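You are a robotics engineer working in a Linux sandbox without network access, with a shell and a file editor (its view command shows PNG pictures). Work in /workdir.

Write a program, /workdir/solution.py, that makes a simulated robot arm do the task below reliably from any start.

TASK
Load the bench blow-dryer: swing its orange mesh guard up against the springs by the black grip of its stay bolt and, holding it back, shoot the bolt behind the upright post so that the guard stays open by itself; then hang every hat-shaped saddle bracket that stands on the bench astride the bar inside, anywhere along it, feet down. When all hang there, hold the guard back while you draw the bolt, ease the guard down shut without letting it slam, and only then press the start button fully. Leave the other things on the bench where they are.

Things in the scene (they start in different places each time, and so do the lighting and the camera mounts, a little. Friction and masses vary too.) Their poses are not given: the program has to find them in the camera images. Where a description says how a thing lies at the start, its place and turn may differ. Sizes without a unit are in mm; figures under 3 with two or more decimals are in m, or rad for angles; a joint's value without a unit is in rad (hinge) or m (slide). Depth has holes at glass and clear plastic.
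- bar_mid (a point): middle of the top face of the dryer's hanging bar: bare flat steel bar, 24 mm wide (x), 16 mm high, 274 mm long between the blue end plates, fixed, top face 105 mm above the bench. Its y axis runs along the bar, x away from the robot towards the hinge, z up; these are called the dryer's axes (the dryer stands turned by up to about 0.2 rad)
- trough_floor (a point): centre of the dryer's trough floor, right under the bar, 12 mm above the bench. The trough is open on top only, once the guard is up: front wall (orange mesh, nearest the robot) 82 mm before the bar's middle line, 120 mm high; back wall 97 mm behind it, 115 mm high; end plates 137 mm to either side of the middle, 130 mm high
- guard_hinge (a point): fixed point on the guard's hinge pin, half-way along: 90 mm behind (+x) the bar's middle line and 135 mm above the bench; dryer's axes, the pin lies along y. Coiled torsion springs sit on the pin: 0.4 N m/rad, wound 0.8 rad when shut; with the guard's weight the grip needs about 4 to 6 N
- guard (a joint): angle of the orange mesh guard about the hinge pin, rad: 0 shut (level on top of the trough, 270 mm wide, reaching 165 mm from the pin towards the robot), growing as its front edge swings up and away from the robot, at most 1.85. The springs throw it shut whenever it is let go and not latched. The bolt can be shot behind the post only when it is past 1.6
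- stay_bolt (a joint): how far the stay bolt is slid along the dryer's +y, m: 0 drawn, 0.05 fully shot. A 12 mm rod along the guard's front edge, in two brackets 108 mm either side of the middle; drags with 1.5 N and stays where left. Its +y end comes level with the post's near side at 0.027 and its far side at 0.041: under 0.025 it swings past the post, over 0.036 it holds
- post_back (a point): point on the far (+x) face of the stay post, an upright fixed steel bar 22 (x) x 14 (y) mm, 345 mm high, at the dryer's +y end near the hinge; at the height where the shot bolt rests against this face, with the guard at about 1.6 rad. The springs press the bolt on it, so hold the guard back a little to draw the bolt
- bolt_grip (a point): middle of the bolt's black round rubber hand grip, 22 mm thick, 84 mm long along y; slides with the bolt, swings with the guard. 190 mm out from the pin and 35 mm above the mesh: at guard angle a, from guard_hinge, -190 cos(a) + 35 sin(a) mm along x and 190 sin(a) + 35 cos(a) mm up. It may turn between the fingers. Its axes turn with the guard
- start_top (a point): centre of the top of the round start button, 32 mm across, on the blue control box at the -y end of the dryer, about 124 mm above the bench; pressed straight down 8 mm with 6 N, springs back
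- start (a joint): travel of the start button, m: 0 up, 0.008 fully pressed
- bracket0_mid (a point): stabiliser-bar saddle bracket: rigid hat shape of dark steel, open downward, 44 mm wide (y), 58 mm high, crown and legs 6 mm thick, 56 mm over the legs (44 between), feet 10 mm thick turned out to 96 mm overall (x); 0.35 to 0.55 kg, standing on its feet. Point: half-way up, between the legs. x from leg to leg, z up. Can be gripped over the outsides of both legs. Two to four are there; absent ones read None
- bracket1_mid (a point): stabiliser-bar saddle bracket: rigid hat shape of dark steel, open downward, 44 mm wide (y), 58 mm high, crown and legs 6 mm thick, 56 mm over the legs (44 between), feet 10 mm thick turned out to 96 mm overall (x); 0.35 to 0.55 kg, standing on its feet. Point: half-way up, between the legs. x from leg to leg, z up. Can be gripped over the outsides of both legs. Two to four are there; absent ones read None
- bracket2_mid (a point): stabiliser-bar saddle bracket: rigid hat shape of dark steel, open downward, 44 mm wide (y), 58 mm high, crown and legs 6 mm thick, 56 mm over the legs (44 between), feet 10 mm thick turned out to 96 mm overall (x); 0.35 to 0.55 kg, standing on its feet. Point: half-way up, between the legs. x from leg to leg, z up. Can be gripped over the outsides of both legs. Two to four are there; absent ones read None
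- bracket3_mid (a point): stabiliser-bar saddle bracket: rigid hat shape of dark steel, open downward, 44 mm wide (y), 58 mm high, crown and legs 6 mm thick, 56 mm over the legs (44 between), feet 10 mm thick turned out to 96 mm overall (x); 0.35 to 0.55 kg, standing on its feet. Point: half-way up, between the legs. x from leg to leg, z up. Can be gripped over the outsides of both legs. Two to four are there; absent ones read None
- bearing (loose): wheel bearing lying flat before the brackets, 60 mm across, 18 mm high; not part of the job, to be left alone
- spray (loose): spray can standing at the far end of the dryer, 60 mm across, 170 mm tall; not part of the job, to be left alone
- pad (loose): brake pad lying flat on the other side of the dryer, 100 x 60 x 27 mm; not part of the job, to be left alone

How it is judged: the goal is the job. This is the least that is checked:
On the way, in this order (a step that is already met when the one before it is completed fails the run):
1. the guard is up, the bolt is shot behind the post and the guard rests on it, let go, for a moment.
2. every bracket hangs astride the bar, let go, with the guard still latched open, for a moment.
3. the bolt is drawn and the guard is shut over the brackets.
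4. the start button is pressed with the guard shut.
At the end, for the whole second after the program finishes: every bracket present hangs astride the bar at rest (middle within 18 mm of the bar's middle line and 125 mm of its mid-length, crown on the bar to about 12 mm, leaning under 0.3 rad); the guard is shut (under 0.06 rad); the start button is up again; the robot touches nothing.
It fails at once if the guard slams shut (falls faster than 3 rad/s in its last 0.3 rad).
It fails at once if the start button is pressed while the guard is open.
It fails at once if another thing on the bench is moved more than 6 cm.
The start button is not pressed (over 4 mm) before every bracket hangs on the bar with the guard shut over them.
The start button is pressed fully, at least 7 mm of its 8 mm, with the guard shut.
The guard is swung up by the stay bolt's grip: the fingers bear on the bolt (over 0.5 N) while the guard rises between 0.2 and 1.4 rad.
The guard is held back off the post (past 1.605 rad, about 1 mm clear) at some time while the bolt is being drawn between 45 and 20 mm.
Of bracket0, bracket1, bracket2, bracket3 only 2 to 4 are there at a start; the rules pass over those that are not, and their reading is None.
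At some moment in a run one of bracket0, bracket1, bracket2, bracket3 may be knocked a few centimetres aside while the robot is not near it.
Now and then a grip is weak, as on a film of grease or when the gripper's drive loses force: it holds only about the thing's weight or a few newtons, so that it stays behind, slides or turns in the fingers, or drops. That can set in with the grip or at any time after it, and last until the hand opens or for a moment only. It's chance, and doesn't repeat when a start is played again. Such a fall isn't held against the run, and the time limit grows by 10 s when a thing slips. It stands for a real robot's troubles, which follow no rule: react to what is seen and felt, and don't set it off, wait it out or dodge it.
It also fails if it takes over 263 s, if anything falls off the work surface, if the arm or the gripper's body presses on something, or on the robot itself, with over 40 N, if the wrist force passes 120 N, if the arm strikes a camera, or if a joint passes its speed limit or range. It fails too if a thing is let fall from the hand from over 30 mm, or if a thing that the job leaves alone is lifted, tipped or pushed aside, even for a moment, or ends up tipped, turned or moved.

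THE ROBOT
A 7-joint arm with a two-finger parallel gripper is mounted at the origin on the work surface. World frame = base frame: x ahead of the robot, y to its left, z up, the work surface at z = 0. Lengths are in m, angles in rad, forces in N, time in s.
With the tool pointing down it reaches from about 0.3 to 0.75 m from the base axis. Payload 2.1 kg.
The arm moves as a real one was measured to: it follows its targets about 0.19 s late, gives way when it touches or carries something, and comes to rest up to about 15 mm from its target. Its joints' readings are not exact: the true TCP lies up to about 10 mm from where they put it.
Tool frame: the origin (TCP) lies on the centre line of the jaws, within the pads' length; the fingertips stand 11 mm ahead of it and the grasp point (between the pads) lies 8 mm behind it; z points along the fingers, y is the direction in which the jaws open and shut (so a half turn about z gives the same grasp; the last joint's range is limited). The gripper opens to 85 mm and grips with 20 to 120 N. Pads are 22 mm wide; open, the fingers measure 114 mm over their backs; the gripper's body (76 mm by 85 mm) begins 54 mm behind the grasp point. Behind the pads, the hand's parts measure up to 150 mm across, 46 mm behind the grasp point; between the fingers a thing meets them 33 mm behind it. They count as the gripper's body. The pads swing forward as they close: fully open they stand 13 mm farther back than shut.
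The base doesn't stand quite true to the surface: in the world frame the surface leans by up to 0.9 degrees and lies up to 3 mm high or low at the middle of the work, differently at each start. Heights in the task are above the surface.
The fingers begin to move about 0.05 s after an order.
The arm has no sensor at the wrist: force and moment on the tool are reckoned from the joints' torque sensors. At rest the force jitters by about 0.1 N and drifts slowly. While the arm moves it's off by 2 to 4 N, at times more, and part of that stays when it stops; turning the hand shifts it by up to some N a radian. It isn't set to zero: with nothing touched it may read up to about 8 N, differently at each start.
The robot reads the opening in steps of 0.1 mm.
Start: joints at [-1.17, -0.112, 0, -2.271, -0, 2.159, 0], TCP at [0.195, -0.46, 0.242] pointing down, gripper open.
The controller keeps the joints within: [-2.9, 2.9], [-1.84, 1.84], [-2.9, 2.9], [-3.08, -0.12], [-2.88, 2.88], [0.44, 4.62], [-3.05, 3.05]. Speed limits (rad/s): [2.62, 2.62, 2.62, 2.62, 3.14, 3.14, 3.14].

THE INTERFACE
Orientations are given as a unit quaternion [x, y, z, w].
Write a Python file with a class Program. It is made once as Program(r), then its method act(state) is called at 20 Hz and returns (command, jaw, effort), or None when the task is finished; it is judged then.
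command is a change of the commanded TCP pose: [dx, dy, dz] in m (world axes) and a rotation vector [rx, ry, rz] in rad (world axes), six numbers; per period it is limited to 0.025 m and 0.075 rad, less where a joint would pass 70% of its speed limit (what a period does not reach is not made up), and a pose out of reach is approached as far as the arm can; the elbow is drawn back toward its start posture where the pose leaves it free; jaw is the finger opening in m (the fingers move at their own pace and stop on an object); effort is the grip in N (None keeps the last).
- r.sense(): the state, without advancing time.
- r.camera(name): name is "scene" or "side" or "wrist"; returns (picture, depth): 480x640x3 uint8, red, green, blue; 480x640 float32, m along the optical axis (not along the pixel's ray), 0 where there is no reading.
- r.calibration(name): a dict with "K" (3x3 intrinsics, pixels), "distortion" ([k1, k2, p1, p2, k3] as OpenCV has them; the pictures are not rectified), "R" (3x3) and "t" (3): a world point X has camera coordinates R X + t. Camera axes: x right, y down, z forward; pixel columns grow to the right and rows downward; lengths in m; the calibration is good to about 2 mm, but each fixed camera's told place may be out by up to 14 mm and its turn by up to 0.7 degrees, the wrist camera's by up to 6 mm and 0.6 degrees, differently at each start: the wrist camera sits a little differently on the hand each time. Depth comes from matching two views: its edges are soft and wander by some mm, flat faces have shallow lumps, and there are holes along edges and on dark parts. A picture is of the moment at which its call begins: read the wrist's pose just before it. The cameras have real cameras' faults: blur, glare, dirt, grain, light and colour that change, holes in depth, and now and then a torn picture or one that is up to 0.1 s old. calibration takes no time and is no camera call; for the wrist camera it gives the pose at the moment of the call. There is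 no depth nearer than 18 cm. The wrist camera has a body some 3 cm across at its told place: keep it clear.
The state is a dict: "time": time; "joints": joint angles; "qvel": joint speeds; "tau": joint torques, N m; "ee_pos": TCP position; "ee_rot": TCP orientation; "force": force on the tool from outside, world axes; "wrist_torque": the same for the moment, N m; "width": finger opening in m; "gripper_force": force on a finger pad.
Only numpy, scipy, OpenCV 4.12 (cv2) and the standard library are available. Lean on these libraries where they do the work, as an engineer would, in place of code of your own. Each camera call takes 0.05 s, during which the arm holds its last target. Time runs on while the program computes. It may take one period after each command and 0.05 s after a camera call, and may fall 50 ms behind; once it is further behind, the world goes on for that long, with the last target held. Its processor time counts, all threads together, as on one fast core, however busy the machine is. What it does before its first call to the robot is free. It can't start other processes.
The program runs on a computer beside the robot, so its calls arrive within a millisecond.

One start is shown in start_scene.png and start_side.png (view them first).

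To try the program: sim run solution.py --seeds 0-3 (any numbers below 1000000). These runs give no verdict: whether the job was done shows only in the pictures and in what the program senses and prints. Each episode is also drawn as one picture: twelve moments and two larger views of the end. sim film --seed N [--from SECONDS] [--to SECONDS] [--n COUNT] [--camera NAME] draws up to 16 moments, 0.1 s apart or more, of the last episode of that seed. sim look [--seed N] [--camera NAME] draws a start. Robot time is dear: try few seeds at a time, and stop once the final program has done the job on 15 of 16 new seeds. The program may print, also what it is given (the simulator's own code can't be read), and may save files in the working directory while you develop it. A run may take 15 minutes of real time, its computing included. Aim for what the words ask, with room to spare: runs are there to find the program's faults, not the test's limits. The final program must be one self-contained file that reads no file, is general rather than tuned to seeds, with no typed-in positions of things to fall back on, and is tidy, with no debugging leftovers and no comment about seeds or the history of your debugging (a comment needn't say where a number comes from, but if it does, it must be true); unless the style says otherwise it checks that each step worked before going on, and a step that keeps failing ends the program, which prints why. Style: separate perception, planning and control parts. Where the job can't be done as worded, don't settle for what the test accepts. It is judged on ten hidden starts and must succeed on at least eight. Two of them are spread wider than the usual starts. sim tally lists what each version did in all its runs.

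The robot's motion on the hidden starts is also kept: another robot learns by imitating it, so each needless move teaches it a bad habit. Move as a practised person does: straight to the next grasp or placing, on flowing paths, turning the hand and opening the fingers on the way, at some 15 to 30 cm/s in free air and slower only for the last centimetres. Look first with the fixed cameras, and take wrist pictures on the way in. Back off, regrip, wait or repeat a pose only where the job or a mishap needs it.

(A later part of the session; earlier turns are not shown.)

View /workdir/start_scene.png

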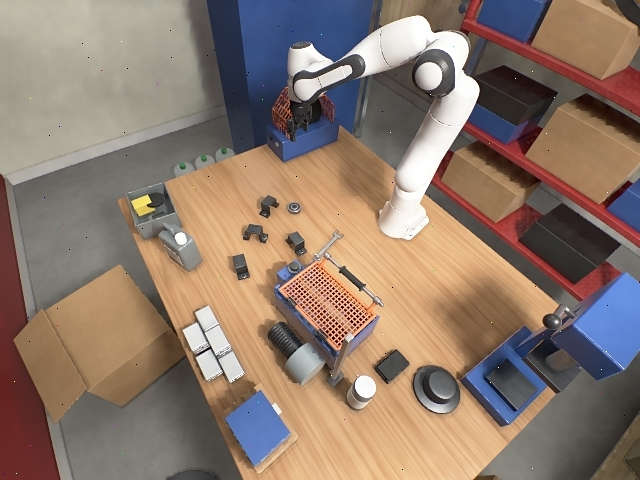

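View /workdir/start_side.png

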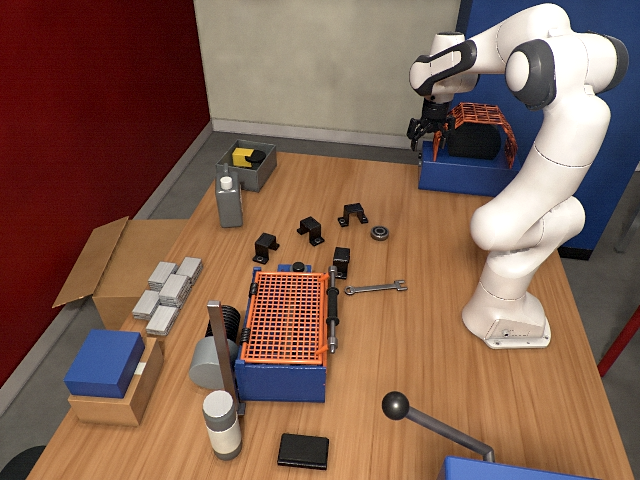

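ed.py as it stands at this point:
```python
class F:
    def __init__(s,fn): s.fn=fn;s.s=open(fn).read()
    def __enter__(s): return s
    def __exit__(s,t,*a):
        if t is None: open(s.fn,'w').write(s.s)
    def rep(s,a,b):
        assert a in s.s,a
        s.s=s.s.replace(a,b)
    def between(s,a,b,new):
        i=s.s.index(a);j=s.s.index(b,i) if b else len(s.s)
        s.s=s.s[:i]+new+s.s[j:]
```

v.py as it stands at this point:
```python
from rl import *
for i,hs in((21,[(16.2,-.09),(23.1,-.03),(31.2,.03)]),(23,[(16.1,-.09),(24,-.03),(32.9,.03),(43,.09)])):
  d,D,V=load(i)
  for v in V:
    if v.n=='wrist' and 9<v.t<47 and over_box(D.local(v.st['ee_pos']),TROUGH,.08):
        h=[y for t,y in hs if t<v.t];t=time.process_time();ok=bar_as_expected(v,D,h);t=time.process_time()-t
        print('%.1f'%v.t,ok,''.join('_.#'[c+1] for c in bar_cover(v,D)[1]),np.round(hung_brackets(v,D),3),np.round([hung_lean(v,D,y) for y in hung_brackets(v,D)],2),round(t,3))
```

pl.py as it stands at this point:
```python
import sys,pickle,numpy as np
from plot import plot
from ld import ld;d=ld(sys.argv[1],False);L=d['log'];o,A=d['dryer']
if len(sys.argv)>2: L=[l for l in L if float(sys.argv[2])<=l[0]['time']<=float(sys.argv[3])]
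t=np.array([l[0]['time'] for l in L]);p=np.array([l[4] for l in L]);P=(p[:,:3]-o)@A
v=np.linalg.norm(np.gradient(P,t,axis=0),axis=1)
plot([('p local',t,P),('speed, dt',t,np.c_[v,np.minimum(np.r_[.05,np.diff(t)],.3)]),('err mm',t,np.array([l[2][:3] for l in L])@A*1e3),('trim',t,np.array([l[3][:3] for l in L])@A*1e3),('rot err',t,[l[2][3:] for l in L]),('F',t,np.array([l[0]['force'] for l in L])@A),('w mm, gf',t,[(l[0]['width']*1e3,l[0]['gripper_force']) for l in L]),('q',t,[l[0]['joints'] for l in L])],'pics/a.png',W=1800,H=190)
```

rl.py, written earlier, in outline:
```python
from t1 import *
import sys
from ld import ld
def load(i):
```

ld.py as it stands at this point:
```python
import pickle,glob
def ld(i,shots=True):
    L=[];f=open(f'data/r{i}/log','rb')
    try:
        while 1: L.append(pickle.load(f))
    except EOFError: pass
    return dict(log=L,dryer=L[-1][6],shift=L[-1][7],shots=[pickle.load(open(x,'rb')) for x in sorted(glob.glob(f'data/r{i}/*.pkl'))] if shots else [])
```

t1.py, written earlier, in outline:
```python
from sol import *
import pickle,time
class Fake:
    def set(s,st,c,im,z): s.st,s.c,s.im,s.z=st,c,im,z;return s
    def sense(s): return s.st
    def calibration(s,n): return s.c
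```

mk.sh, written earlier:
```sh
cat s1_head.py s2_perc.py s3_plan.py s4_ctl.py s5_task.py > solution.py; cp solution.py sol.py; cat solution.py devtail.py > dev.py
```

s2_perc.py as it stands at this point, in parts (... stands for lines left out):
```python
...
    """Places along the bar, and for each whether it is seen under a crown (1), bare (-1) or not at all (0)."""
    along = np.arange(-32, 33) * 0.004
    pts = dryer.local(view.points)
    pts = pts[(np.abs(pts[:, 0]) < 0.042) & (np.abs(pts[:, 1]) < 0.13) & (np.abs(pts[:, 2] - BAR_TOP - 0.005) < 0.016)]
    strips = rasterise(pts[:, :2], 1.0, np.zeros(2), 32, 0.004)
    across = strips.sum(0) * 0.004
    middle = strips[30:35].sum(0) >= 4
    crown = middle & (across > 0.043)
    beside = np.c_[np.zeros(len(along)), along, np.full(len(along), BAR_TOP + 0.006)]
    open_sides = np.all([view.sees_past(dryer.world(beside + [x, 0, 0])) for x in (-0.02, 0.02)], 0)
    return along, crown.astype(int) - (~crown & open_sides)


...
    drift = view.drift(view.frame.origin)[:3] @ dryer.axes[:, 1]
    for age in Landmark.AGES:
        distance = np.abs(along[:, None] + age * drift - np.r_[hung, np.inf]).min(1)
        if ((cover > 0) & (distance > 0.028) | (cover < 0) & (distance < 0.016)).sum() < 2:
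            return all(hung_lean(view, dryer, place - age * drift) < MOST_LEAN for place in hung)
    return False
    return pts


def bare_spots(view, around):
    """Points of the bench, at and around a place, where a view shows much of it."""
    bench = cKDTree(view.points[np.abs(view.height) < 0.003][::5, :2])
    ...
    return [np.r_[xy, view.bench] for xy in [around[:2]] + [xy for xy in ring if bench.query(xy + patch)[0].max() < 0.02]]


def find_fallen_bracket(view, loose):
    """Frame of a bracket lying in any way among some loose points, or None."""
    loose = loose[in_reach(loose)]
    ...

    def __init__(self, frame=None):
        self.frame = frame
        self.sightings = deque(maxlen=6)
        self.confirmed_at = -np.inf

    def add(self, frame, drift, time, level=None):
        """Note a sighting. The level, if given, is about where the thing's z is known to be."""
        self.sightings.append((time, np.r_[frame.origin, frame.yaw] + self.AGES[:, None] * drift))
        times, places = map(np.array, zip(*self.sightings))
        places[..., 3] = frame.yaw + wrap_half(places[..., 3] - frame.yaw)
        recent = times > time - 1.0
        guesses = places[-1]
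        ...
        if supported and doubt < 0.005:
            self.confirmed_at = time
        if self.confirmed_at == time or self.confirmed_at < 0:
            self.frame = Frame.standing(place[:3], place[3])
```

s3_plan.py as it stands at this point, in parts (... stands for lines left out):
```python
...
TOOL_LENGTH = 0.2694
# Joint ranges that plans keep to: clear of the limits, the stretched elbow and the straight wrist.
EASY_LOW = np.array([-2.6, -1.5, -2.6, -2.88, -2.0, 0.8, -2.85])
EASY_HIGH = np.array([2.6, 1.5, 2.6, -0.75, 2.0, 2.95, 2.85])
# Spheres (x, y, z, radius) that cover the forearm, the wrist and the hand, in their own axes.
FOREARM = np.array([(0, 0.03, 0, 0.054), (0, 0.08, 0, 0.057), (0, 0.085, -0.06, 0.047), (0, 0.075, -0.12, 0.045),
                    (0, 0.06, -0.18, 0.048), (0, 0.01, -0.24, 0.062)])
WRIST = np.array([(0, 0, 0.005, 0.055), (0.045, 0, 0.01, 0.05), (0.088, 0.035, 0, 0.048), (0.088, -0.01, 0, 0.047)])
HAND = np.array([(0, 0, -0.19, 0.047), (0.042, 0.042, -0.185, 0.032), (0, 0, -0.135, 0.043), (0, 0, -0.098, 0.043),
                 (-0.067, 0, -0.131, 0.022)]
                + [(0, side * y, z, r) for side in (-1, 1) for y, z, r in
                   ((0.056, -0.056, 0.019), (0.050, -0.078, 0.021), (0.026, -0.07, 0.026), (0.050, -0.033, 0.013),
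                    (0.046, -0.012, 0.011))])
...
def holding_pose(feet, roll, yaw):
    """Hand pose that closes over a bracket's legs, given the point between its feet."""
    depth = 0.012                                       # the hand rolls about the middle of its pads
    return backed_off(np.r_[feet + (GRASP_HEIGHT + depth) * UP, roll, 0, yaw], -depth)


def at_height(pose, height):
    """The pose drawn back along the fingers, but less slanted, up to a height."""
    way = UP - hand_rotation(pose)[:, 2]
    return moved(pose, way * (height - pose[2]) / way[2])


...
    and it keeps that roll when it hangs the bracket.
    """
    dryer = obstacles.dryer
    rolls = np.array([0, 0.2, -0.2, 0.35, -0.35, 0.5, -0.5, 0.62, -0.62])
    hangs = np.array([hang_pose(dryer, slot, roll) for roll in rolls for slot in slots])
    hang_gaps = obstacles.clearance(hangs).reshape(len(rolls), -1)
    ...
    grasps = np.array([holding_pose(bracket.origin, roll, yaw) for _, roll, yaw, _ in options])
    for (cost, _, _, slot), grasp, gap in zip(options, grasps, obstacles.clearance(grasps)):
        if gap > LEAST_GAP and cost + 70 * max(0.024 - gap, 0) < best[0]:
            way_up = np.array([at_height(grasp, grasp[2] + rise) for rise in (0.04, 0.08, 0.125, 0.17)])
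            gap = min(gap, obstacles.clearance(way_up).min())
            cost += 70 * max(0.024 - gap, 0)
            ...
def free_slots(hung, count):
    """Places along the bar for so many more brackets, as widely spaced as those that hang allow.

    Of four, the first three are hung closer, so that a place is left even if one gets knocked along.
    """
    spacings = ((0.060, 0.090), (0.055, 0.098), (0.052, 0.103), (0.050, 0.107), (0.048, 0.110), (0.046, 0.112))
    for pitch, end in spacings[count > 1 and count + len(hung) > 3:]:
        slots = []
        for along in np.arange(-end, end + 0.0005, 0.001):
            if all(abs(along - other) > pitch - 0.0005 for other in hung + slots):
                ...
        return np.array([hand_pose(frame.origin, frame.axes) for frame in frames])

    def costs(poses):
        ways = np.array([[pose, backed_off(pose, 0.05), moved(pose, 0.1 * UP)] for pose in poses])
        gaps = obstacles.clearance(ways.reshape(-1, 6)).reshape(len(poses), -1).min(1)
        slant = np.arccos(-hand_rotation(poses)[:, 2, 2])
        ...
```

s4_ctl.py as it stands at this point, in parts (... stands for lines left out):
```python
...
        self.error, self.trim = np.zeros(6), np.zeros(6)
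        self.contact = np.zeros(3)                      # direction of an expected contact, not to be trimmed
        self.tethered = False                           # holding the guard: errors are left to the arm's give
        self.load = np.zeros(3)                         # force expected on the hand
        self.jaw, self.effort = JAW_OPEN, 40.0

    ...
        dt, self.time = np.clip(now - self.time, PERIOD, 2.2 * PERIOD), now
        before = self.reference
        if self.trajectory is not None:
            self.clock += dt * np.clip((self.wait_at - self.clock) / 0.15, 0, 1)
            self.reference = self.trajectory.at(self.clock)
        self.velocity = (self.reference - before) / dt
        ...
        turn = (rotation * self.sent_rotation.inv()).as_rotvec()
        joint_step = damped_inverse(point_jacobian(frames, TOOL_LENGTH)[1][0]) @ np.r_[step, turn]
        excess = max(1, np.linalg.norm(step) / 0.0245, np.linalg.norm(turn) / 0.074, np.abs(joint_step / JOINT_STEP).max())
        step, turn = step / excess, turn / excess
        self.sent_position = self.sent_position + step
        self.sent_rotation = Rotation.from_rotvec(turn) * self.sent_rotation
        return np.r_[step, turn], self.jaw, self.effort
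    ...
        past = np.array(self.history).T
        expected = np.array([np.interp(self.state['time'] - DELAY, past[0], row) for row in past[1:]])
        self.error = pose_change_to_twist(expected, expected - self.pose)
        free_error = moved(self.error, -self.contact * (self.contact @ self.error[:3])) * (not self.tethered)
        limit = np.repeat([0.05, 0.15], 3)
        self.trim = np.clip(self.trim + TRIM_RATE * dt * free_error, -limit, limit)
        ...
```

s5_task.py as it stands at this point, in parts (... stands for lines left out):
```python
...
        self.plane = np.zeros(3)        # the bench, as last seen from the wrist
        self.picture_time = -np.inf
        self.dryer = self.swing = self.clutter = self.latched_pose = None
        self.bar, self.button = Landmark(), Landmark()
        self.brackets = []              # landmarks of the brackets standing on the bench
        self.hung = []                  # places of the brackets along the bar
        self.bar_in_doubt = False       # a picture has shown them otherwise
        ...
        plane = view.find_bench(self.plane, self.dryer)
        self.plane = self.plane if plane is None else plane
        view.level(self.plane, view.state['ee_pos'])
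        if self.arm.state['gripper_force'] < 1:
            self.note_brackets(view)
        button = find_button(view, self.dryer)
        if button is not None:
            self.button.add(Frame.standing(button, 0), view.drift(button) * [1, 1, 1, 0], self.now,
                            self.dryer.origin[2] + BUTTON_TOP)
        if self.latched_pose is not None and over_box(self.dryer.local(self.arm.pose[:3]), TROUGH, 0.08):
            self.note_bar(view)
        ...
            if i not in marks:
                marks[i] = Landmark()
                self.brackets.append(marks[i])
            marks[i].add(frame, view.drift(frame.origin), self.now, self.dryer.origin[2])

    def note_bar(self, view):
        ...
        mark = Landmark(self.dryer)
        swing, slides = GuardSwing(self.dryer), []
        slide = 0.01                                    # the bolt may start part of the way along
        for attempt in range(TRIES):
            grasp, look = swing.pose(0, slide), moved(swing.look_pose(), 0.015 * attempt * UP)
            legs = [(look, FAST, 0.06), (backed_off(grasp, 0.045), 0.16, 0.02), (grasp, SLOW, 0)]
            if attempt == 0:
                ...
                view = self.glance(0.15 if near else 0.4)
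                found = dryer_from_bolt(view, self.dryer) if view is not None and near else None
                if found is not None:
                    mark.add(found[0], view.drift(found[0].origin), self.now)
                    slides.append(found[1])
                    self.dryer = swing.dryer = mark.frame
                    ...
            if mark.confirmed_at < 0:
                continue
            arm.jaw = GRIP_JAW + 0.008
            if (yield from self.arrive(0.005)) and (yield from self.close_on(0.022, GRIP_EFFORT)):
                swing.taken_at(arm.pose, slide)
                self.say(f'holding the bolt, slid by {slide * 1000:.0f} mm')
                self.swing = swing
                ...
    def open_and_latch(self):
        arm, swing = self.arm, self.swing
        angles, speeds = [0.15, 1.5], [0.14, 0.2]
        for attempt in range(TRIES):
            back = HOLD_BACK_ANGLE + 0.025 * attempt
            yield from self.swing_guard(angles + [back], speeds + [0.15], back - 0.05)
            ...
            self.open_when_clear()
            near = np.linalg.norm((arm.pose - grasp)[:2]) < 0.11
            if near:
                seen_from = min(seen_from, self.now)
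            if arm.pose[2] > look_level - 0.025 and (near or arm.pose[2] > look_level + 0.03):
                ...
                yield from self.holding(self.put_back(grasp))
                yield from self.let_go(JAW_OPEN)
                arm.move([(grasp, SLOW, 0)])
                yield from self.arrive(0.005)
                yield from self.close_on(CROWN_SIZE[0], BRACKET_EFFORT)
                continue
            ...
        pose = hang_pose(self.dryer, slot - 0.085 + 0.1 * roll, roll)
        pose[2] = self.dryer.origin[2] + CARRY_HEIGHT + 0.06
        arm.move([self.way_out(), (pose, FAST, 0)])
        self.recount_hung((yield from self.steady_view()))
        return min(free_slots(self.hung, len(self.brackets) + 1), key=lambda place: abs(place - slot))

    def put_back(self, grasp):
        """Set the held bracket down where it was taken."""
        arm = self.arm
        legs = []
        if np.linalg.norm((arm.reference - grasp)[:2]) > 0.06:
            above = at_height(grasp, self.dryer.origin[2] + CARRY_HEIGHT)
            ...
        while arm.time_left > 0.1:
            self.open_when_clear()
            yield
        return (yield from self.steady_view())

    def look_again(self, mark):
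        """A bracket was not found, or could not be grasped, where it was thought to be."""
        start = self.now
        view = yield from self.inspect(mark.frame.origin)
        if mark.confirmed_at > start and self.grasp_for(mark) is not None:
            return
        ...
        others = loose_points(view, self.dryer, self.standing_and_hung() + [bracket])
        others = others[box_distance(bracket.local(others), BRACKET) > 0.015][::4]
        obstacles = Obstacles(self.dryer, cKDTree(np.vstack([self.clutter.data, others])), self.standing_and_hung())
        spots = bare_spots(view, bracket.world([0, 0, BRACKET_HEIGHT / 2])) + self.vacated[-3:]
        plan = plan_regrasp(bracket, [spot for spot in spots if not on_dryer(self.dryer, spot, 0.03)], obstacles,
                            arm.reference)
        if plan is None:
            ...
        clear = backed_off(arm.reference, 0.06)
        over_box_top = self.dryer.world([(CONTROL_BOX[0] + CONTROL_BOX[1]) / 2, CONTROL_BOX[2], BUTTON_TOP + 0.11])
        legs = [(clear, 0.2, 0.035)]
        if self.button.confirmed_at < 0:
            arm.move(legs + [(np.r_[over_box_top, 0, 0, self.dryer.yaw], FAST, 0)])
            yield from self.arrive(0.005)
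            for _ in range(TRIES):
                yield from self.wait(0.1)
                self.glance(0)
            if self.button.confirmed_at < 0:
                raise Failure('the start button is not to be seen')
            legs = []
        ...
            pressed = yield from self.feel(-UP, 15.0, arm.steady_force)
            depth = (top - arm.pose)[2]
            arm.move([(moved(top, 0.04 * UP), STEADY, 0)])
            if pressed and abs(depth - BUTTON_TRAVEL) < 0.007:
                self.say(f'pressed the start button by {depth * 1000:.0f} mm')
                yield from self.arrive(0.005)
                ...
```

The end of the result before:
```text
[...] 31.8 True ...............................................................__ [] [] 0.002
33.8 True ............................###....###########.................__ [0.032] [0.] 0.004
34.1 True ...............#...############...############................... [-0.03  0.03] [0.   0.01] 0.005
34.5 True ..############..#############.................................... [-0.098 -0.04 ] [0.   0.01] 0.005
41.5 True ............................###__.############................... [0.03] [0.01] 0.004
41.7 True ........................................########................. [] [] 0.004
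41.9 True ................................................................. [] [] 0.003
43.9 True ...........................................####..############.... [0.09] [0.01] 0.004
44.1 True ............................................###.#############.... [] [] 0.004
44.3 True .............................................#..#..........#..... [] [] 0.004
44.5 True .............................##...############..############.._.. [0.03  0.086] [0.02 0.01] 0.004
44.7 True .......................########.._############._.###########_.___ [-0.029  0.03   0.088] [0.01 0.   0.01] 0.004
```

```bash
cd /workdir; python3 - <<'E'
from ed import F
with F('s2_perc.py') as f:
    f.rep("(np.abs(pts[:, 0]) < 0.042) & (np.abs(pts[:, 1]) < 0.13)","(np.abs(pts[:, 0]) < 0.05) & (np.abs(pts[:, 1]) < 0.13)")
    f.rep("    crown = middle & (across > 0.043)\n","    crown = middle & (across > 0.043) & (across < 0.078)\n")
    f.rep("    open_sides = np.all([view.sees_past(dryer.world(beside + [x, 0, 0])) for x in (-0.02, 0.02)], 0)\n    return along, crown.astype(int) - (~crown & open_sides)","    open_side = np.any([view.sees_past(dryer.world(beside + [x, 0, 0])) for x in (-0.019, 0.019)], 0)\n    return along, crown.astype(int) - (middle & (across < 0.034) & open_side)")
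E
sh mk.sh; OMP_NUM_THREADS=1 python3 v.py | grep -v '\.\{64\}' | cut -c1-110; sim run dev.py --seeds 7,0,9,10 | grep -v 'drawn,\|slide\|gaps'
```

```text
9.6 True ..................____________________________.__._____.._......# [] [] 0.002
9.9 True ______________________________________._______._._._._..____#.... [] [] 0.002
10.3 True ___________________________________.___.......................... [] [] 0.002
10.6 True ___________...................................................... [] [] 0.002
14.3 False ##__________________............................................. [] [] 0.002
14.5 True #___________________________..................................... [] [] 0.002
14.7 True ..___________________________________............................ [] [] 0.002
14.9 True ...........__________________________________.................... [] [] 0.002
15.1 True ...............________________________________.................. [] [] 0.002
17.0 True ...############___________________________....................... [-0.094] [0.] 0.003
17.4 True ###########_________________..................................... [-0.108] [0.] 0.003
21.4 True ._____############_________...................................... [-0.082] [0.] 0.003
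21.6 True ..........######________________________......................... [-0.089] [0.02] 0.002
21.8 True ....................._____________________________............... [] [] 0.002
23.9 True .............###._.#############______________................... [-0.028] [0.] 0.003
24.3 True ......##########___.###########______________.................... [-0.086 -0.028] [0. 0.] 0.005
24.6 True __############___.############__................................. [-0.098 -0.034] [0. 0.] 0.004
29.5 True .................##___.############__............................ [-0.014] [0.01] 0.004
29.7 True ...........................#######.__...___._________._.......... [-0.017] [0.] 0.003
29.9 True ....................................._______________.____________ [] [] 0.003
32.0 True ........................########_############..___________....... [-0.012  0.028] [0.04 0.01] 0.004
32.4 True ..............##___.############_############________............ [-0.024  0.025] [0. 0.] 0.005
32.7 True ___#############___###########................................... [-0.092 -0.032] [0. 0.] 0.005
33.1 True .__###........................................................... [] [] 0.003
38.4 False ...........................#####_________############____........ [-0.025  0.058] [0.   0.06] 0.002
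38.6 False .........................................############.___________ [0.058] [0.04] 0.002
38.8 False ..................................................###.___._______ [] [] 0.002
41.0 False ................................_________##..###....#____________ [] [] 0.002
41.1 False ................................_________.######....#____________ [0.061] [0.58] 0.002
9.8 True .................__________________________________________.____. [] [] 0.002
10.1 True ___________________________________________.__________________... [] [] 0.002
10.5 True __________________._________________............................. [] [] 0.002
14.4 True _______._____.................................................... [] [] 0.002
14.6 True _________________________........................................ [] [] 0.002
14.8 True .....___.__________________________.............................. [] [] 0.002
17.0 True ____############_______________.................................. [-0.09] [0.] 0.003
17.3 True _.._############________......................................... [-0.09] [0.] 0.003
22.5 True ____############_______________.................................. [-0.09] [0.] 0.003
22.7 True ............####___________________________...................... [-0.089] [0.02] 0.002
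22.9 True ....................._______________________________............. [] [] 0.002
24.9 True ...........#####._.###########_._______.......................... [-0.089 -0.032] [0.02 0.  ] 0.003
25.3 True ____############___############______............................ [-0.09 -0.03] [0. 0.] 0.004
25.6 True ____##########................................................... [-0.094] [0.] 0.003
31.4 True ...........##########__#############______....................... [-0.066 -0.012] [0.01 0.01] 0.003
31.6 True .........................########._____________________.......... [-0.021] [0.] 0.003
31.8 True .................................._.__________________________.__ [] [] 0.003
33.8 True ............................###._..###########______________..... [0.032] [0.] 0.004
34.1 True ...............#._.############___############________........... [-0.03  0.03] [0.   0.01] 0.005
34.5 True __############__#############__.................................. [-0.098 -0.04 ] [0.   0.01] 0.005
41.5 True ............................###.__############______________..... [0.03] [0.01] 0.003
41.7 True ........................................########_________________ [0.039] [0.] 0.004
41.9 True ...................................................______________ [] [] 0.003
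43.9 True ...........................................####_.############_.__ [0.035 0.09 ] [0.   0.01] 0.004
44.1 True ............................................###_#############.___ [0.091 0.047] [0.   0.01] 0.004
44.3 True .............................................#..#..........#_____ [] [] 0.004
44.5 True .............................##...############_.############.____ [0.03  0.086] [0.02 0.01] 0.004
44.7 True .................___...########___############__.###########_____ [-0.029  0.03   0.088] [0.01 0.   
seed 7: ran (46.69 s, 0.54 s of it while the program computed)
  peaks (forces smoothed over 0.04 s; joint_speed as a share of its limit): {'wrist_N': 20.9, 'joint_speed': 0.47}
  printed:
    log 24
      0.1 s  found the dryer and 2 brackets
      4.6 s  holding the bolt, slid by 10 mm
      8.7 s  the guard rests on the post at 1.58 rad
       grasp [ 0.006 -0.396  0.028] [ 0.    0.   -0.42] -0.09
       landed True [2.5 1.4 0.1]
     15.8 s  bracket 1 hangs on the bar
     18.3 s  a bracket is hemmed in: moving it into the open
       regrasp [ 0.178 -0.163  0.002] [[0.37, -0.93, 0.0], [0.93, 0.37, 0.0], [0.0, 0.0, 1.0]] [array([ 0.71 , -0.051,  0.045,  0.785,  0.   , -0.383]), np.float64(0.044), array([ 0.509, -0.263,  0.042,  0.785,  0.   , -0.524])]
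       grasp [ 0.006 -0.397  0.027] [0.   0.   1.03] -0.029999999999999943
     31.2 s  the brackets on the bar are not as they were left
       recount [-0.106] [-0.106] []
       landed True [ 3.3  1.7 -4. ]
     34.2 s  bracket 2 hangs on the bar
     39.1 s  the bolt is drawn
     42.0 s  the guard is down at 0.00 rad
     44.6 s  pressed the start button by 1 mm
     45.4 s  done, with 2 brackets hung
seed 0: ran (66.06 s, 0.81 s of it while the program computed)
  peaks (forces smoothed over 0.04 s; joint_speed as a share of its limit): {'wrist_N': 53.31, 'joint_speed': 0.72}
  printed:
    /workdir/dev.py:1083: RuntimeWarning: invalid value encountered in arccos
      slant = np.arccos(-hand_rotation(poses)[:, 2, 2])
    log 25
      0.1 s  found the dryer and 2 brackets
      4.2 s  holding the bolt, slid by 2 mm
      8.3 s  the guard rests on the post at 1.58 rad
       grasp [-0.125 -0.354  0.028] [0.   0.   0.61] -0.09
       landed True [ 4.   1.7 -2.6]
     15.8 s  bracket 1 hangs on the bar
     18.3 s  a bracket is hemmed in: moving it into the open
       regrasp [ 0.098 -0.231 -0.   ] [[0.75, -0.66, 0.0], [0.66, 0.75, 0.0], [0.0, 0.0, 1.0]] [array([ 0.594, -0.227,  0.032,  0.524, -0.   ,  0.723]), np.float64(0.056), array([ 0.558, -0.288,  0.032,  0.524,  0.   ,  0.524])]
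       grasp [ 0.077 -0.3    0.027] [0.   0.   0.54] -0.029999999999999943
     27.0 s  the fingers did not close on the bracket
       grasp [ 0.079 -0.299  0.029] [0.  0.  0.5] -0.029999999999999943
       landed True [ 3.9  2.2 -1.4]
     35.5 s  bracket 2 hangs on the bar
     38.1 s  a bracket is hemmed in: moving it into the open
       regrasp [ 0.194 -0.14  -0.   ] [[0.7, 0.72, 0.0], [-0.72, 0.7, 0.0], [0.0, 0.0, 1.0]] [array([ 0.702, -0.155,  0.034,  0.785,  0.   , -0.8  ]), np.float64(0.056), array([ 0.558, -0.288,  0.034,  0.785,  0.   , -1.047])]
       grasp [ 0.022 -0.298  0.025] [ 0.    0.   -1.04] 0.03000000000000011
     50.6 s  the brackets on the bar are not as they were left
       recount [-0.034] [-0.034 -0.09 ] []
       landed True [ 3.   1.8 -2.6]
     53.6 s  bracket 3 hangs on the bar
     58.5 s  the bolt is drawn
     61.3 s  the guard is down at -0.01 rad
     64.0 s  pressed the start button by 7 mm
     64.8 s  done, with 3 brackets hung
seed 9: ran (53.87 s, 0.22 s of it while the program computed)
  peaks (forces smoothed over 0.04 s; joint_speed as a share of its limit): {'wrist_N': 19.76, 'joint_speed': 0.42}
  printed:
    log 26
      0.1 s  found the dryer and 4 brackets
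      4.6 s  holding the bolt, slid by 11 mm
      8.7 s  the guard rests on the post at 1.59 rad
       grasp [ 0.136 -0.325  0.03 ] [0.2  0.   1.36] -0.098
       landed True [ 2.9 -0.3 -1.3]
     16.1 s  bracket 1 hangs on the bar
       grasp [-0.054 -0.409  0.031] [ 0.    0.   -0.47] -0.042999999999999955
       landed True [ 3.1  1.5 -2.2]
     22.9 s  bracket 2 hangs on the bar
       grasp [-0.22  -0.416  0.032] [0.   0.   1.44] 0.012000000000000094
       landed True [ 3.4  2.  -3.8]
     30.8 s  bracket 3 hangs on the bar
       grasp [-0.107 -0.515  0.032] [ 0.    0.   -1.14] 0.07200000000000015
       landed True [ 2.6  2.1 -3. ]
     39.5 s  bracket 4 hangs on the bar
     40.8 s  the brackets on the bar are not as they were left
       recount [-0.1   -0.042  0.034  0.078] [-0.1   -0.042  0.034  0.078] []
     46.3 s  the bolt is drawn
     49.2 s  the guard is down at -0.00 rad
     51.8 s  pressed the start button by 7 mm
     52.6 s  done, with 4 brackets hung
seed 10: ran (36.53 s, 0.18 s of it while the program computed)
  peaks (forces smoothed over 0.04 s; joint_speed as a share of its limit): {'wrist_N': 20.63, 'joint_speed': 0.39}
  printed:
    log 27
      0.1 s  found the dryer and 2 brackets
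      4.5 s  holding the bolt, slid by 11 mm
      8.4 s  the guard rests on the post at 1.59 rad
       grasp [ 0.116 -0.357  0.028] [ 0.    0.   -1.37] -0.09
       landed True [ 2.8  1.8 -2.6]
     16.0 s  bracket 1 hangs on the bar
       grasp [ 0.069 -0.495  0.029] [ 0.    0.   -0.96] -0.029999999999999943
       landed True [ 2.7  2.2 -0.2]
     24.1 s  bracket 2 hangs on the bar
     29.0 s  the bolt is drawn
     31.8 s  the guard is down at -0.01 rad
     34.5 s  pressed the start button by 8 mm
     35.2 s  done, with 2 brackets hung
4 run
```

```bash
cd /workdir; python3 pl.py 25 15 53; sim film --seed 7 --from 43.6 --to 44.8 --n 4 --camera wrist; cat > v.py <<'E'
from rl import *
d,D,V=load(25)
for v in V:
    if v.n=='wrist' and 49<v.t<52:
        print('%.1f'%v.t,(D.local(v.st['ee_pos'])*1e3).round(),v.drift(v.frame.origin).round(2),bar_as_expected(v,D,[-.09,-.03]),''.join('_.#'[c+1] for c in bar_cover(v,D)[1]),np.round([hung_lean(v,D,y) for y in (-.09,-.03)],2))
E
python3 v.py; python3 rl.py 24 0 50 | grep 'btn \[' | cut -c1-70; python3 - <<'E'
from ld import ld
from sol import *
d=ld(24,False);D=Frame(*d['dryer'])
for l in d['log']:
    if 43.9<l[0]['time']<44.8: print((D.local(l[4][:3])*1e3).round(1),l[0]['force'].round())
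E
```

View /workdir/pics/a.png

View /workdir/pics/part_10_7.png

```text
picture: /workdir/pics/part_10_7.png
50.6 [ -19. -130.  199.] [-0.02 -0.26 -0.   -0.55] False #..#____############___########.................................. [0.03 0.01]
51.6 [  2. -55. 260.] [-0. -0. -0. -0.] True .............##.__############________________________........... [0.   0.02]
51.7 [  2. -54. 260.] [-0.   -0.01 -0.   -0.01] True .............##.__############.________________________.......... [0.   0.01]
51.9 [  2. -53. 260.] [ 0.   -0.01  0.01  0.01] True .............##__.############______.__________________.......... [0. 0.]
2.06 [-134. -300.  276.] bolt None btn [ -17. -181.  119.] bar None []
2.46 [-124. -191.  288.] bolt None btn [ -16. -179.  121.] bar None [a
10.01 [100. -48. 390.] bolt None btn [ -22. -200.  124.] bar [-7.4  0.
10.36 [  72. -147.  368.] bolt None btn [ -21. -199.  116.] bar [-6.3 
10.71 [  47. -227.  317.] bolt None btn [ -16. -189.  115.] bar [-3.6 
11.01 [  28. -290.  270.] bolt None btn [ -14. -189.  115.] bar None [
14.31 [  -1. -198.  181.] bolt None btn [ -11. -177.  123.] bar [-0.1 
26.79 [ -35. -480.  177.] bolt None btn [ -29. -188.  124.] bar None [
31.19 [ -18. -198.  189.] bolt None btn [ -13. -179.  122.] bar None [
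[ -15.7 -187.4  180.7] [ 2. -4. -1.]
[ -15.1 -188.1  172.3] [ 2. -4.  1.]
[ -14.9 -188.4  163.9] [ 1. -3.  1.]
[ -14.9 -188.4  155.9] [ 1. -4.  1.]
[ -15.1 -188.3  148.6] [ 1. -3. -0.]
[ -15.5 -188.1  142.2] [ 1. -4.  1.]
[ -15.9 -188.   136.9] [ 2. -3. -0.]
[ -16.  -187.8  132.7] [ 2. -4.  3.]
[ -16.  -187.8  129.8] [ 1. -4.  6.]
[ -16.  -187.7  128. ] [-0. -4.  6.]
[ -16.  -187.7  126.7] [-1. -3.  6.]
[ -15.9 -187.7  126.6] [-3. -3. 12.]
[ -16.  -187.7  126.4] [-3. -4. 14.]
[ -15.9 -187.7  126.4] [-4. -4. 16.]
[ -16.  -187.7  126.3] [-6. -4. 19.]
[ -16.  -187.7  126.2] [-6. -4. 20.]
[ -15.9 -187.7  126.5] [-4. -4. 15.]
[ -16.  -187.7  127. ] [-0. -4.  5.]
```

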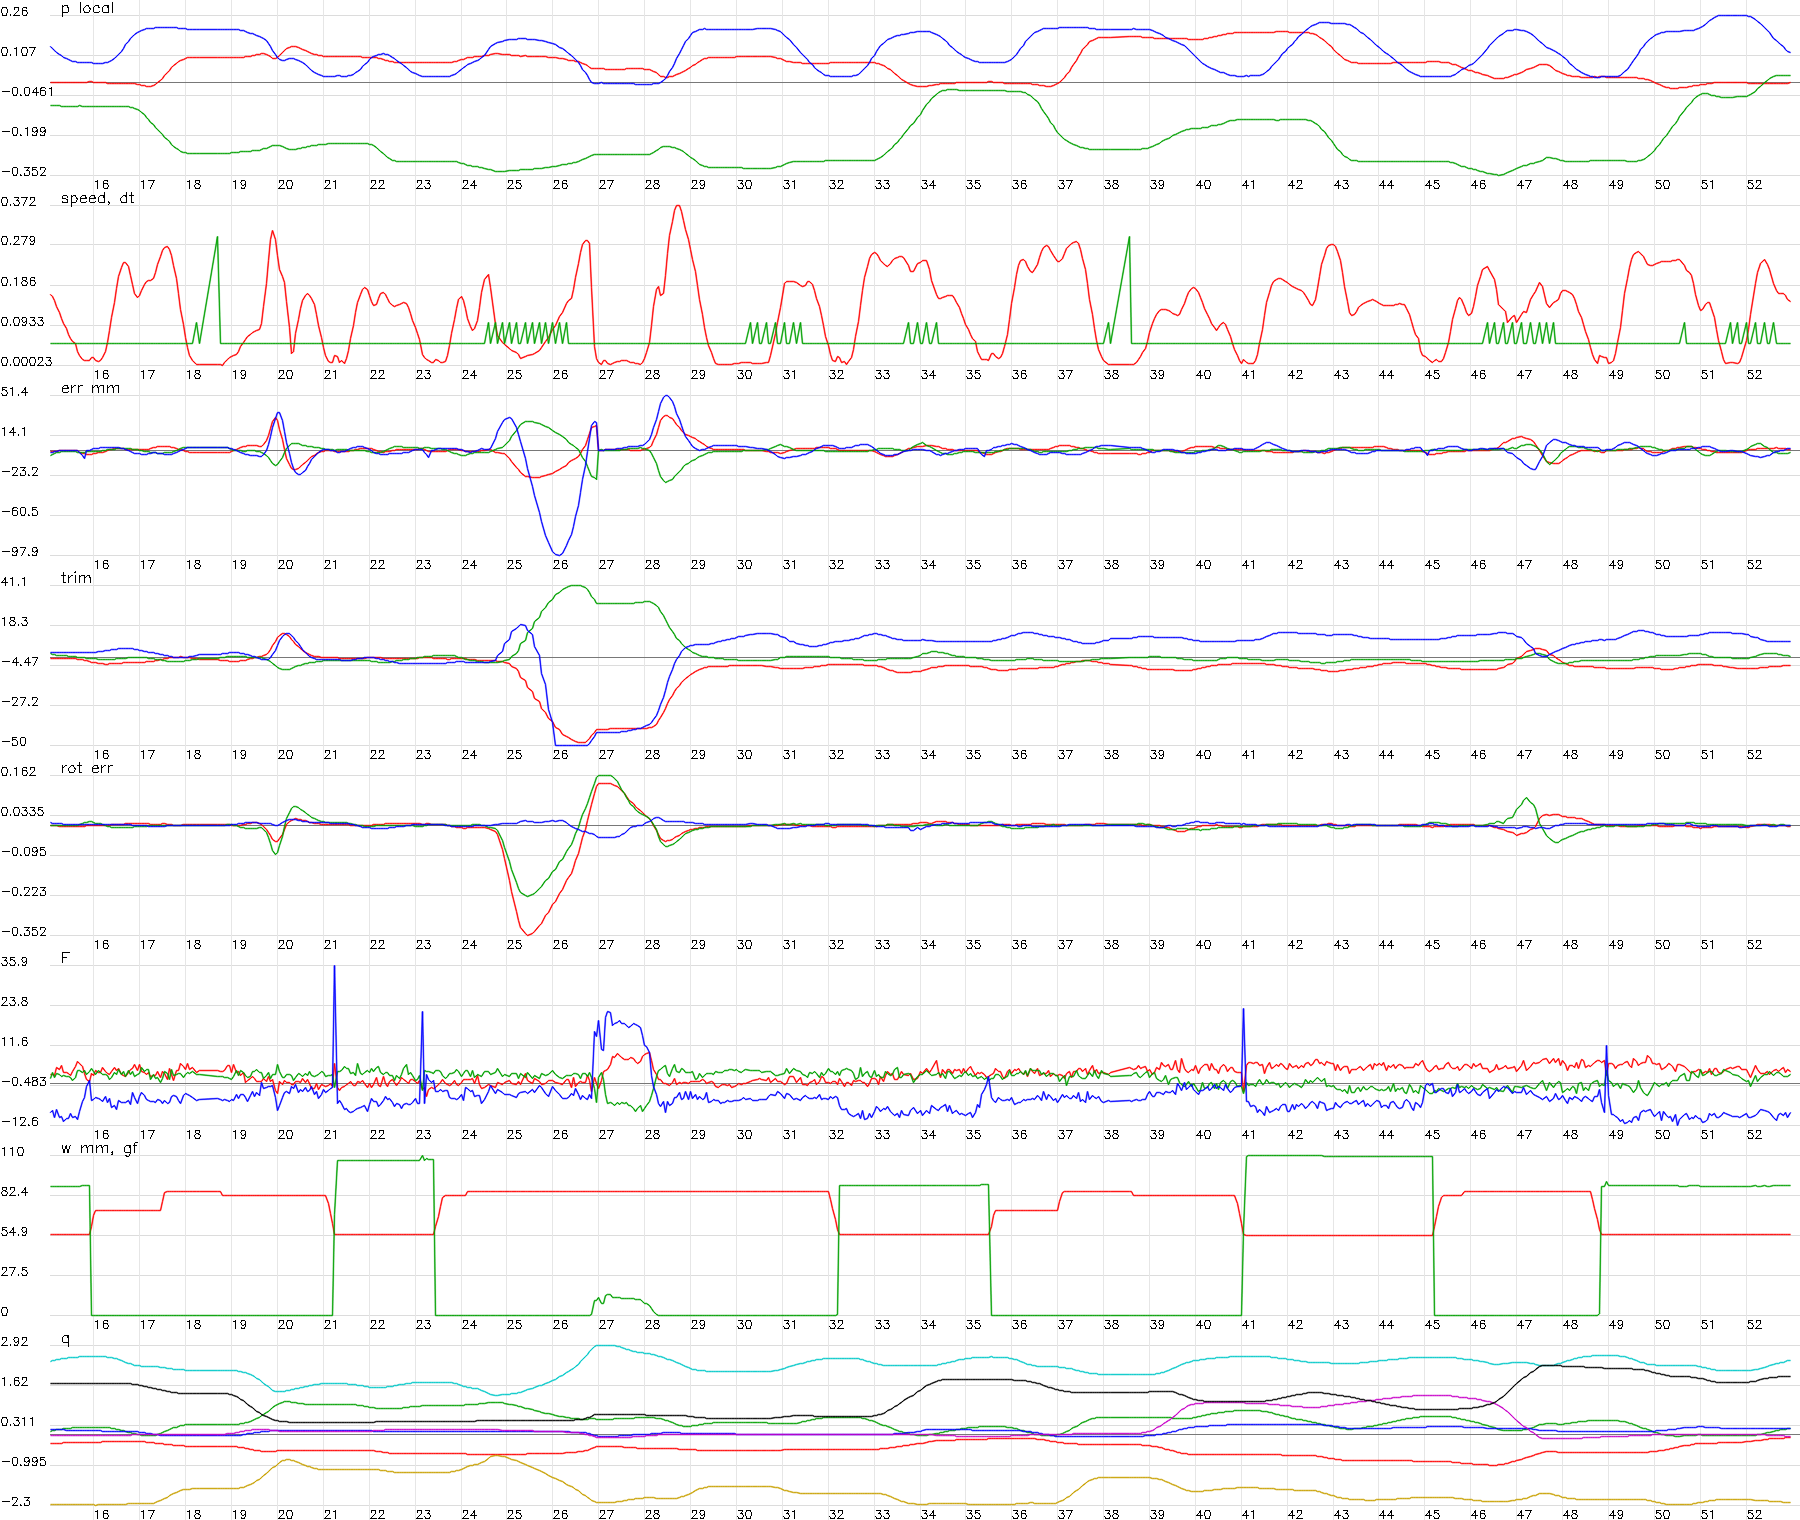

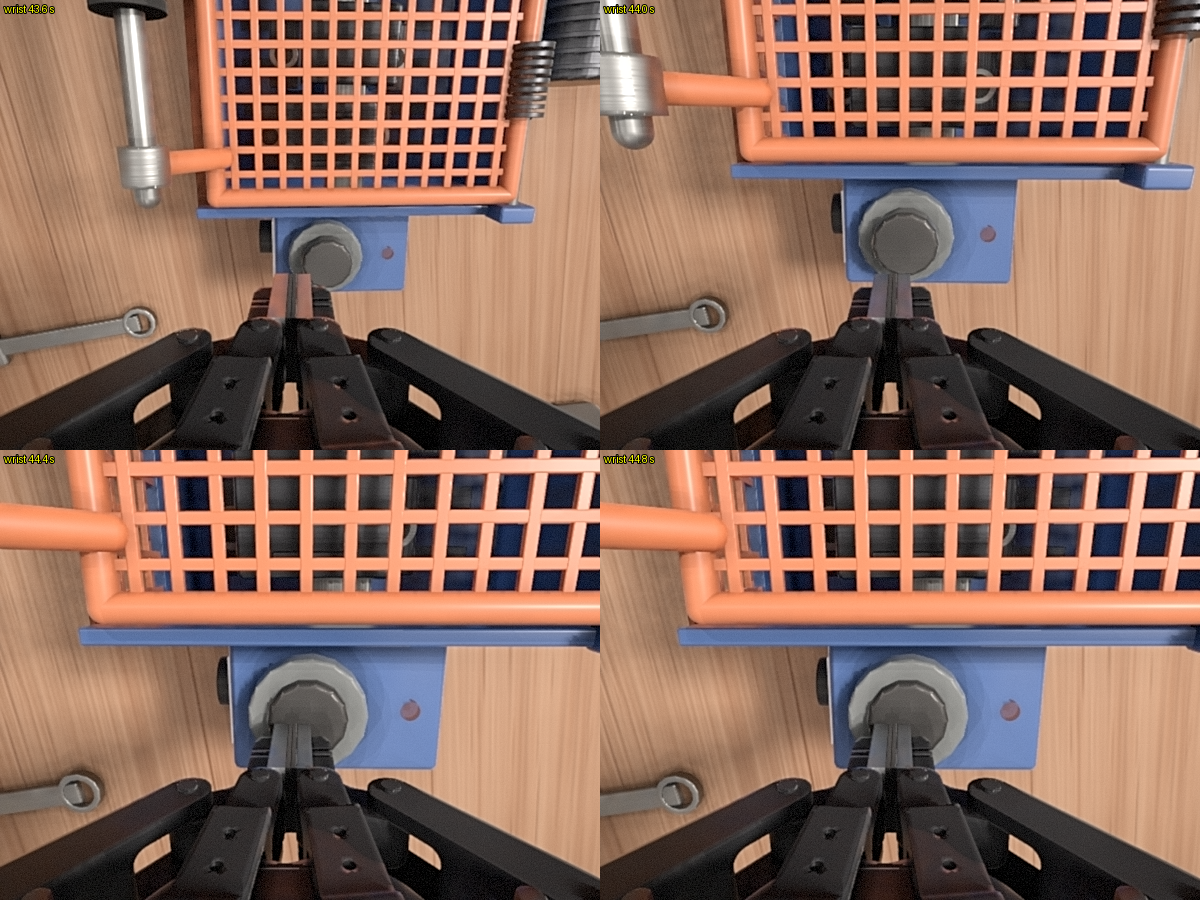

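```bash
cd /workdir; python3 - <<'E'
from ed import F
with F('s3_plan.py') as f:
    f.rep("2.6, -0.75, 2.0","2.6, -0.9, 2.0")
    f.rep("(-0.067, 0, -0.131, 0.022)]\n","(-0.067, 0, -0.131, 0.022), (-0.026, 0, -0.072, 0.014), (0.026, 0, -0.072, 0.014)]\n")
    f.rep("(GRASP_HEIGHT + depth) * UP, roll, 0, yaw]","(GRASP_HEIGHT + depth + 0.011 * abs(roll)) * UP, roll, 0, yaw]")
    f.rep("0.62, -0.62])","0.62, -0.62, 0.75, -0.75])")
    f.rep('''but less slanted, up to a height."""
    way = UP - hand_rotation(pose)[:, 2]
''','''up to a height: less slanted, and never outwards from the base."""
    way, outwards = UP - hand_rotation(pose)[:, 2], unit(pose[:3] * [1, 1, 0])
    way -= max(way @ outwards, 0) * outwards
''')
    f.rep("for rise in (0.04, 0.08, 0.125, 0.17)]","for rise in (0.04, 0.08, 0.12, 0.16)]")
    f.rep("[pose, backed_off(pose, 0.05), moved(pose, 0.1 * UP)]","[pose, backed_off(pose, 0.06), at_height(pose, pose[2] + 0.15)]")
    f.rep("np.arccos(-hand_rotation(poses)[:, 2, 2])","np.arccos(np.minimum(-hand_rotation(poses)[:, 2, 2], 1))")
    f.rep('''    Of four, the first three are hung closer, so that a place is left even if one gets knocked along.
    """
    spacings = ((0.060, 0.090), (0.055, 0.098), (0.052, 0.103), (0.050, 0.107), (0.048, 0.110), (0.046, 0.112))
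    for pitch, end in spacings[count > 1 and count + len(hung) > 3:]:
''','''    Wide gaps let a neighbour be knocked along without harm; the widest is kept for the fourth bracket.
    """
    spacings = ((0.085, 0.098), (0.075, 0.098), (0.063, 0.098), (0.055, 0.098), (0.052, 0.104), (0.050, 0.107),
                (0.048, 0.110), (0.046, 0.112))
    for pitch, end in spacings[0 if len(hung) >= 3 else 1 if count + len(hung) < 4 else 3:]:
''')
with F('s4_ctl.py') as f:
    f.rep("        self.load = np.zeros(3) ","        self.held_up = False                            # the last step was cut well short by a speed limit\n        self.load = np.zeros(3) ")
    f.rep("self.clock += dt * np.clip((self.wait_at - self.clock) / 0.15, 0, 1)","self.clock += dt * np.clip((self.wait_at - self.clock) / 0.15, 0, 0.3 if self.held_up else 1)")
    f.rep("        step, turn = step / excess, turn / excess\n","        step, turn, self.held_up = step / excess, turn / excess, excess > 2\n")
    f.rep("* (not self.tethered)","* (not self.tethered and not self.held_up)")
with F('s2_perc.py') as f:
    f.rep("        if ((cover > 0) & (distance > 0.028) | (cover < 0) & (distance < 0.016)).sum() < 2:","        wrong = (cover > 0) & (distance > 0.028) | (cover < 0) & (distance < 0.016)\n        if wrong[np.abs(along) < 0.11].sum() < 2:")
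    f.between("def bare_spots","def find_fallen",'''class BenchMap:
    """Which squares of the bench the wrist camera last saw bare."""
    CENTRE, HALF, SQUARE = np.array([0.5, 0.0]), 60, 0.012

    def __init__(self):
        self.bare = np.zeros((2 * self.HALF + 1,) * 2, bool)

    def add(self, view):
        low = np.flatnonzero(view.height[::5] < 0.15) * 5
        seen = rasterise(view.points[low, :2], np.where(np.abs(view.height[low]) < 0.004, 1.0, -2.0),
                         self.CENTRE, self.HALF, self.SQUARE)
        self.bare[seen != 0] = seen[seen != 0] > 0

    def spots(self, around):
        """Points around a place with room for a bracket."""
        room = cv2.blur(np.float32(self.bare), (11, 11))
        ring = [around + radius * turn_z(angle)[:, 0] for radius in (0.1, 0.15, 0.2) for angle in np.arange(8) * np.pi / 4]
        return [spot for spot in ring if in_reach(spot)
                and room[tuple(np.int32((spot[:2] - self.CENTRE) / self.SQUARE + 0.5 + self.HALF).clip(0, 2 * self.HALF))] > 0.97]


''')
    f.rep("self.sightings = deque(maxlen=6)","self.sightings = []")
    f.rep("zip(*self.sightings))\n        places[..., 3]","zip(*self.sightings[-6:]))\n        places[..., 3]")
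    f.rep('''            self.frame = Frame.standing(place[:3], place[3])
''','''            self.frame = Frame.standing(place[:3], place[3])

    def fixed_place(self):
        """For a thing that cannot move: the point that best explains all its sightings; None without two that agree."""
        if len(self.sightings) < 2:
            return None
        places = np.array([place for _, place in self.sightings])[..., :3]
        guesses = places.reshape(-1, 3)
        fits = self.CHANCES * np.exp(-0.5 * (np.linalg.norm(guesses[:, None, None] - places, axis=-1) / 0.003) ** 2)
        best = fits[np.log(fits.sum(2) + 0.01).sum(1).argmax()]
        return np.average(guesses, 0, best.ravel()) if (best.sum(1) > 0.04).sum() >= 2 else None
''')
with F('s5_task.py') as f:
    f.rep("        self.bar, self.button = Landmark(), Landmark()\n","        self.bar, self.button, self.bench_map = Landmark(), Landmark(), BenchMap()\n")
    f.rep("        if self.arm.state['gripper_force'] < 1:\n","        self.bench_map.add(view)\n        if self.arm.state['gripper_force'] < 1:\n")
    f.rep(", self.now,\n                            self.dryer.origin[2] + BUTTON_TOP)",", self.now)")
    f.rep("        spots = bare_spots(view, bracket.world([0, 0, BRACKET_HEIGHT / 2])) + self.vacated[-3:]\n","        under = np.r_[bracket.world([0, 0, BRACKET_HEIGHT / 2])[:2], view.bench]\n        spots = [under] + self.bench_map.spots(under) + self.vacated\n")
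    f.rep("        if self.button.confirmed_at < 0:\n            arm.move","        if self.button.fixed_place() is None:\n            arm.move")
    f.between("            yield from self.arrive(0.005)\n            for _ in range(TRIES):","        for attempt in range(TRIES):\n            arm.move(legs + [(moved(top",'''            yield from self.steady_view()
            legs = []
        button = self.button.fixed_place()
        if button is None:
            raise Failure('the start button is not to be seen')
        top = np.r_[button[:2], self.dryer.origin[2] + BUTTON_TOP + TIP_AHEAD, 0, 0, self.dryer.yaw]
''')
    f.rep("            if pressed and abs(depth - BUTTON_TRAVEL) < 0.007:","            print('   button', self.dryer.local(button).round(4))\n            if pressed and abs(depth - BUTTON_TRAVEL) < 0.006:")
E
sh mk.sh; cat > v.py <<'E'
from t1 import *
for D in(Frame.standing([.54,.02,0],-.2),Frame.standing([.54,.15,0],.1)):
 O=Obstacles(D,cKDTree(np.ones((1,3))*9),[])
 for yaw in(0,.4,.8,1.2,1.57,-1.2,-.8,-.4):
  row='yaw %5.2f '%yaw
  for x,y in[(x,y) for x in(.19,.15) for y in(-.14,-.18,-.22,-.26,-.3)]+[(.1,-.23),(.1,-.27),(.05,-.27),(0,-.27),(0,-.3),(-.1,-.25),(-.15,-.2)]:
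      t=time.process_time();p=plan_grasp(Frame.standing(D.world([x,y,0]),yaw+D.yaw),free_slots([],2),O,0);t=time.process_time()-t
      row+='    --    ' if p is None else '%5.2f%s%3d '%(p[0][3],'*' if abs(p[0][5])>1.9 else ' ',p[1]*100)
  print(row,round(t,3))
print(free_slots([],4),free_slots([-.098,-.043,.012],1),free_slots([-.098,-.043,.05],1),free_slots([-.098,-.023,.052],1))
E
OMP_NUM_THREADS=1 python3 v.py
```

```text
yaw  0.00  0.62  -2  0.50  -2  0.35  -2  0.35  -2  0.20  -2     --     0.62  -2  0.50  -2  0.35  -2  0.20  -2     --     0.35  -2  0.20  -2  0.20  -2  0.00  -9  0.20  -2  0.00  -9  0.013
yaw  0.40     --        --     0.35  -2  0.20  -2  0.20  -2     --     0.62  -2  0.50  -2  0.35  -2  0.20  -2  0.50  -2  0.35  -2  0.20  -2  0.20  -2  0.00  -9  0.35  -2  0.00  -9  0.014
yaw  0.80     --        --        --     0.20  -2  0.20  -2     --        --        --     0.35  -2  0.20  -2  0.50  -2  0.35  -2  0.20  -2  0.50  -2  0.00  -9     --     0.50  -2  0.018
yaw  1.20     --        --        --        --        --        --        --        --    -0.35  -9  0.20  -2     --     0.50  -2  0.20  -2     --     0.00  -9     --     0.00  -9  0.013
yaw  1.57     --        --        --        --        --        --        --        --        --     0.20  -2     --    -0.20  -9     --        --     0.00  -9  0.00  -9  0.00  -9  0.014
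yaw -1.20     --        --    -0.75  -9  0.75  -2  0.50  -2     --        --    -0.75  -9  0.62  -2  0.35  -2     --        --        --        --     0.00  -9  0.00  -9  0.00  -9  0.014
yaw -0.80     --     0.75  -2  0.62  -2  0.50  -2  0.20  -2     --        --     0.62  -2  0.50  -2  0.20  -2     --     0.62  -2  0.50  -2  0.50  -2  0.00  -9  0.20  -2  0.20  -2  0.016
yaw -0.40     --     0.62  -2  0.50  -2  0.35  -2  0.20  -2     --        --     0.50  -2  0.35  -2  0.20  -2     --     0.35  -2  0.20  -2  0.20  -2  0.00  -9  0.20  -2  0.00  -9  0.014
yaw  0.00  0.62  -2  0.50  -2  0.35  -2  0.35  -2  0.20  -2     --     0.62  -2  0.50  -2  0.35  -2  0.20  -2     --     0.35  -2  0.20  -2  0.20  -2  0.00  -9  0.20  -2  0.00  -9  0.014
yaw  0.40     --        --        --        --        --        --        --     0.35  -2  0.20  -2  0.20  -2  0.50  -2  0.35  -2  0.20  -2  0.20  -2  0.00  -9  0.35  -2  0.00  -9  0.014
yaw  0.80     --        --        --        --    -0.50  -9     --        --        --        --    -0.35  -9     --     0.35  -2  0.00  -9  0.50  -2  0.00  -9     --     0.50  -2  0.013
yaw  1.20     --        --        --        --        --        --        --        --    -0.35  -9 -0.35  -9     --    -0.20  -9  0.50  -2     --     0.00  -9     --     0.00  -9  0.014
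yaw  1.57     --        --        --        --        --        --        --        --        --     0.35  -2     --     0.20  -2     --        --     0.00  -9  0.00  -9  0.00  -9  0.014
yaw -1.20     --        --     0.75  -2  0.75  -2  0.50  -2     --        --    -0.75* -9  0.62  -2  0.35  -2     --        --        --        --     0.00  -9  0.20  -2  0.00  -9  0.014
yaw -0.80     --     0.75  -2  0.62  -2  0.50  -2  0.20  -2     --        --     0.62  -2  0.50  -2  0.20  -2     --     0.62  -2  0.50  -2  0.50  -2  0.00  -9  0.20  -2  0.20  -2  0.017
yaw -0.40     --     0.62  -2  0.50  -2  0.35  -2  0.20  -2     --        --     0.50  -2  0.35  -2  0.20  -2     --     0.35  -2  0.20  -2  0.20  -2  0.00  -9  0.20  -2  0.00  -9  0.014
[np.float64(-0.098), np.float64(-0.042999999999999955), np.float64(0.012000000000000094), np.float64(0.06700000000000014)] [np.float64(0.09700000000000017)] [np.float64(0.10200000000000019)] [np.float64(0.10400000000000019)]
```

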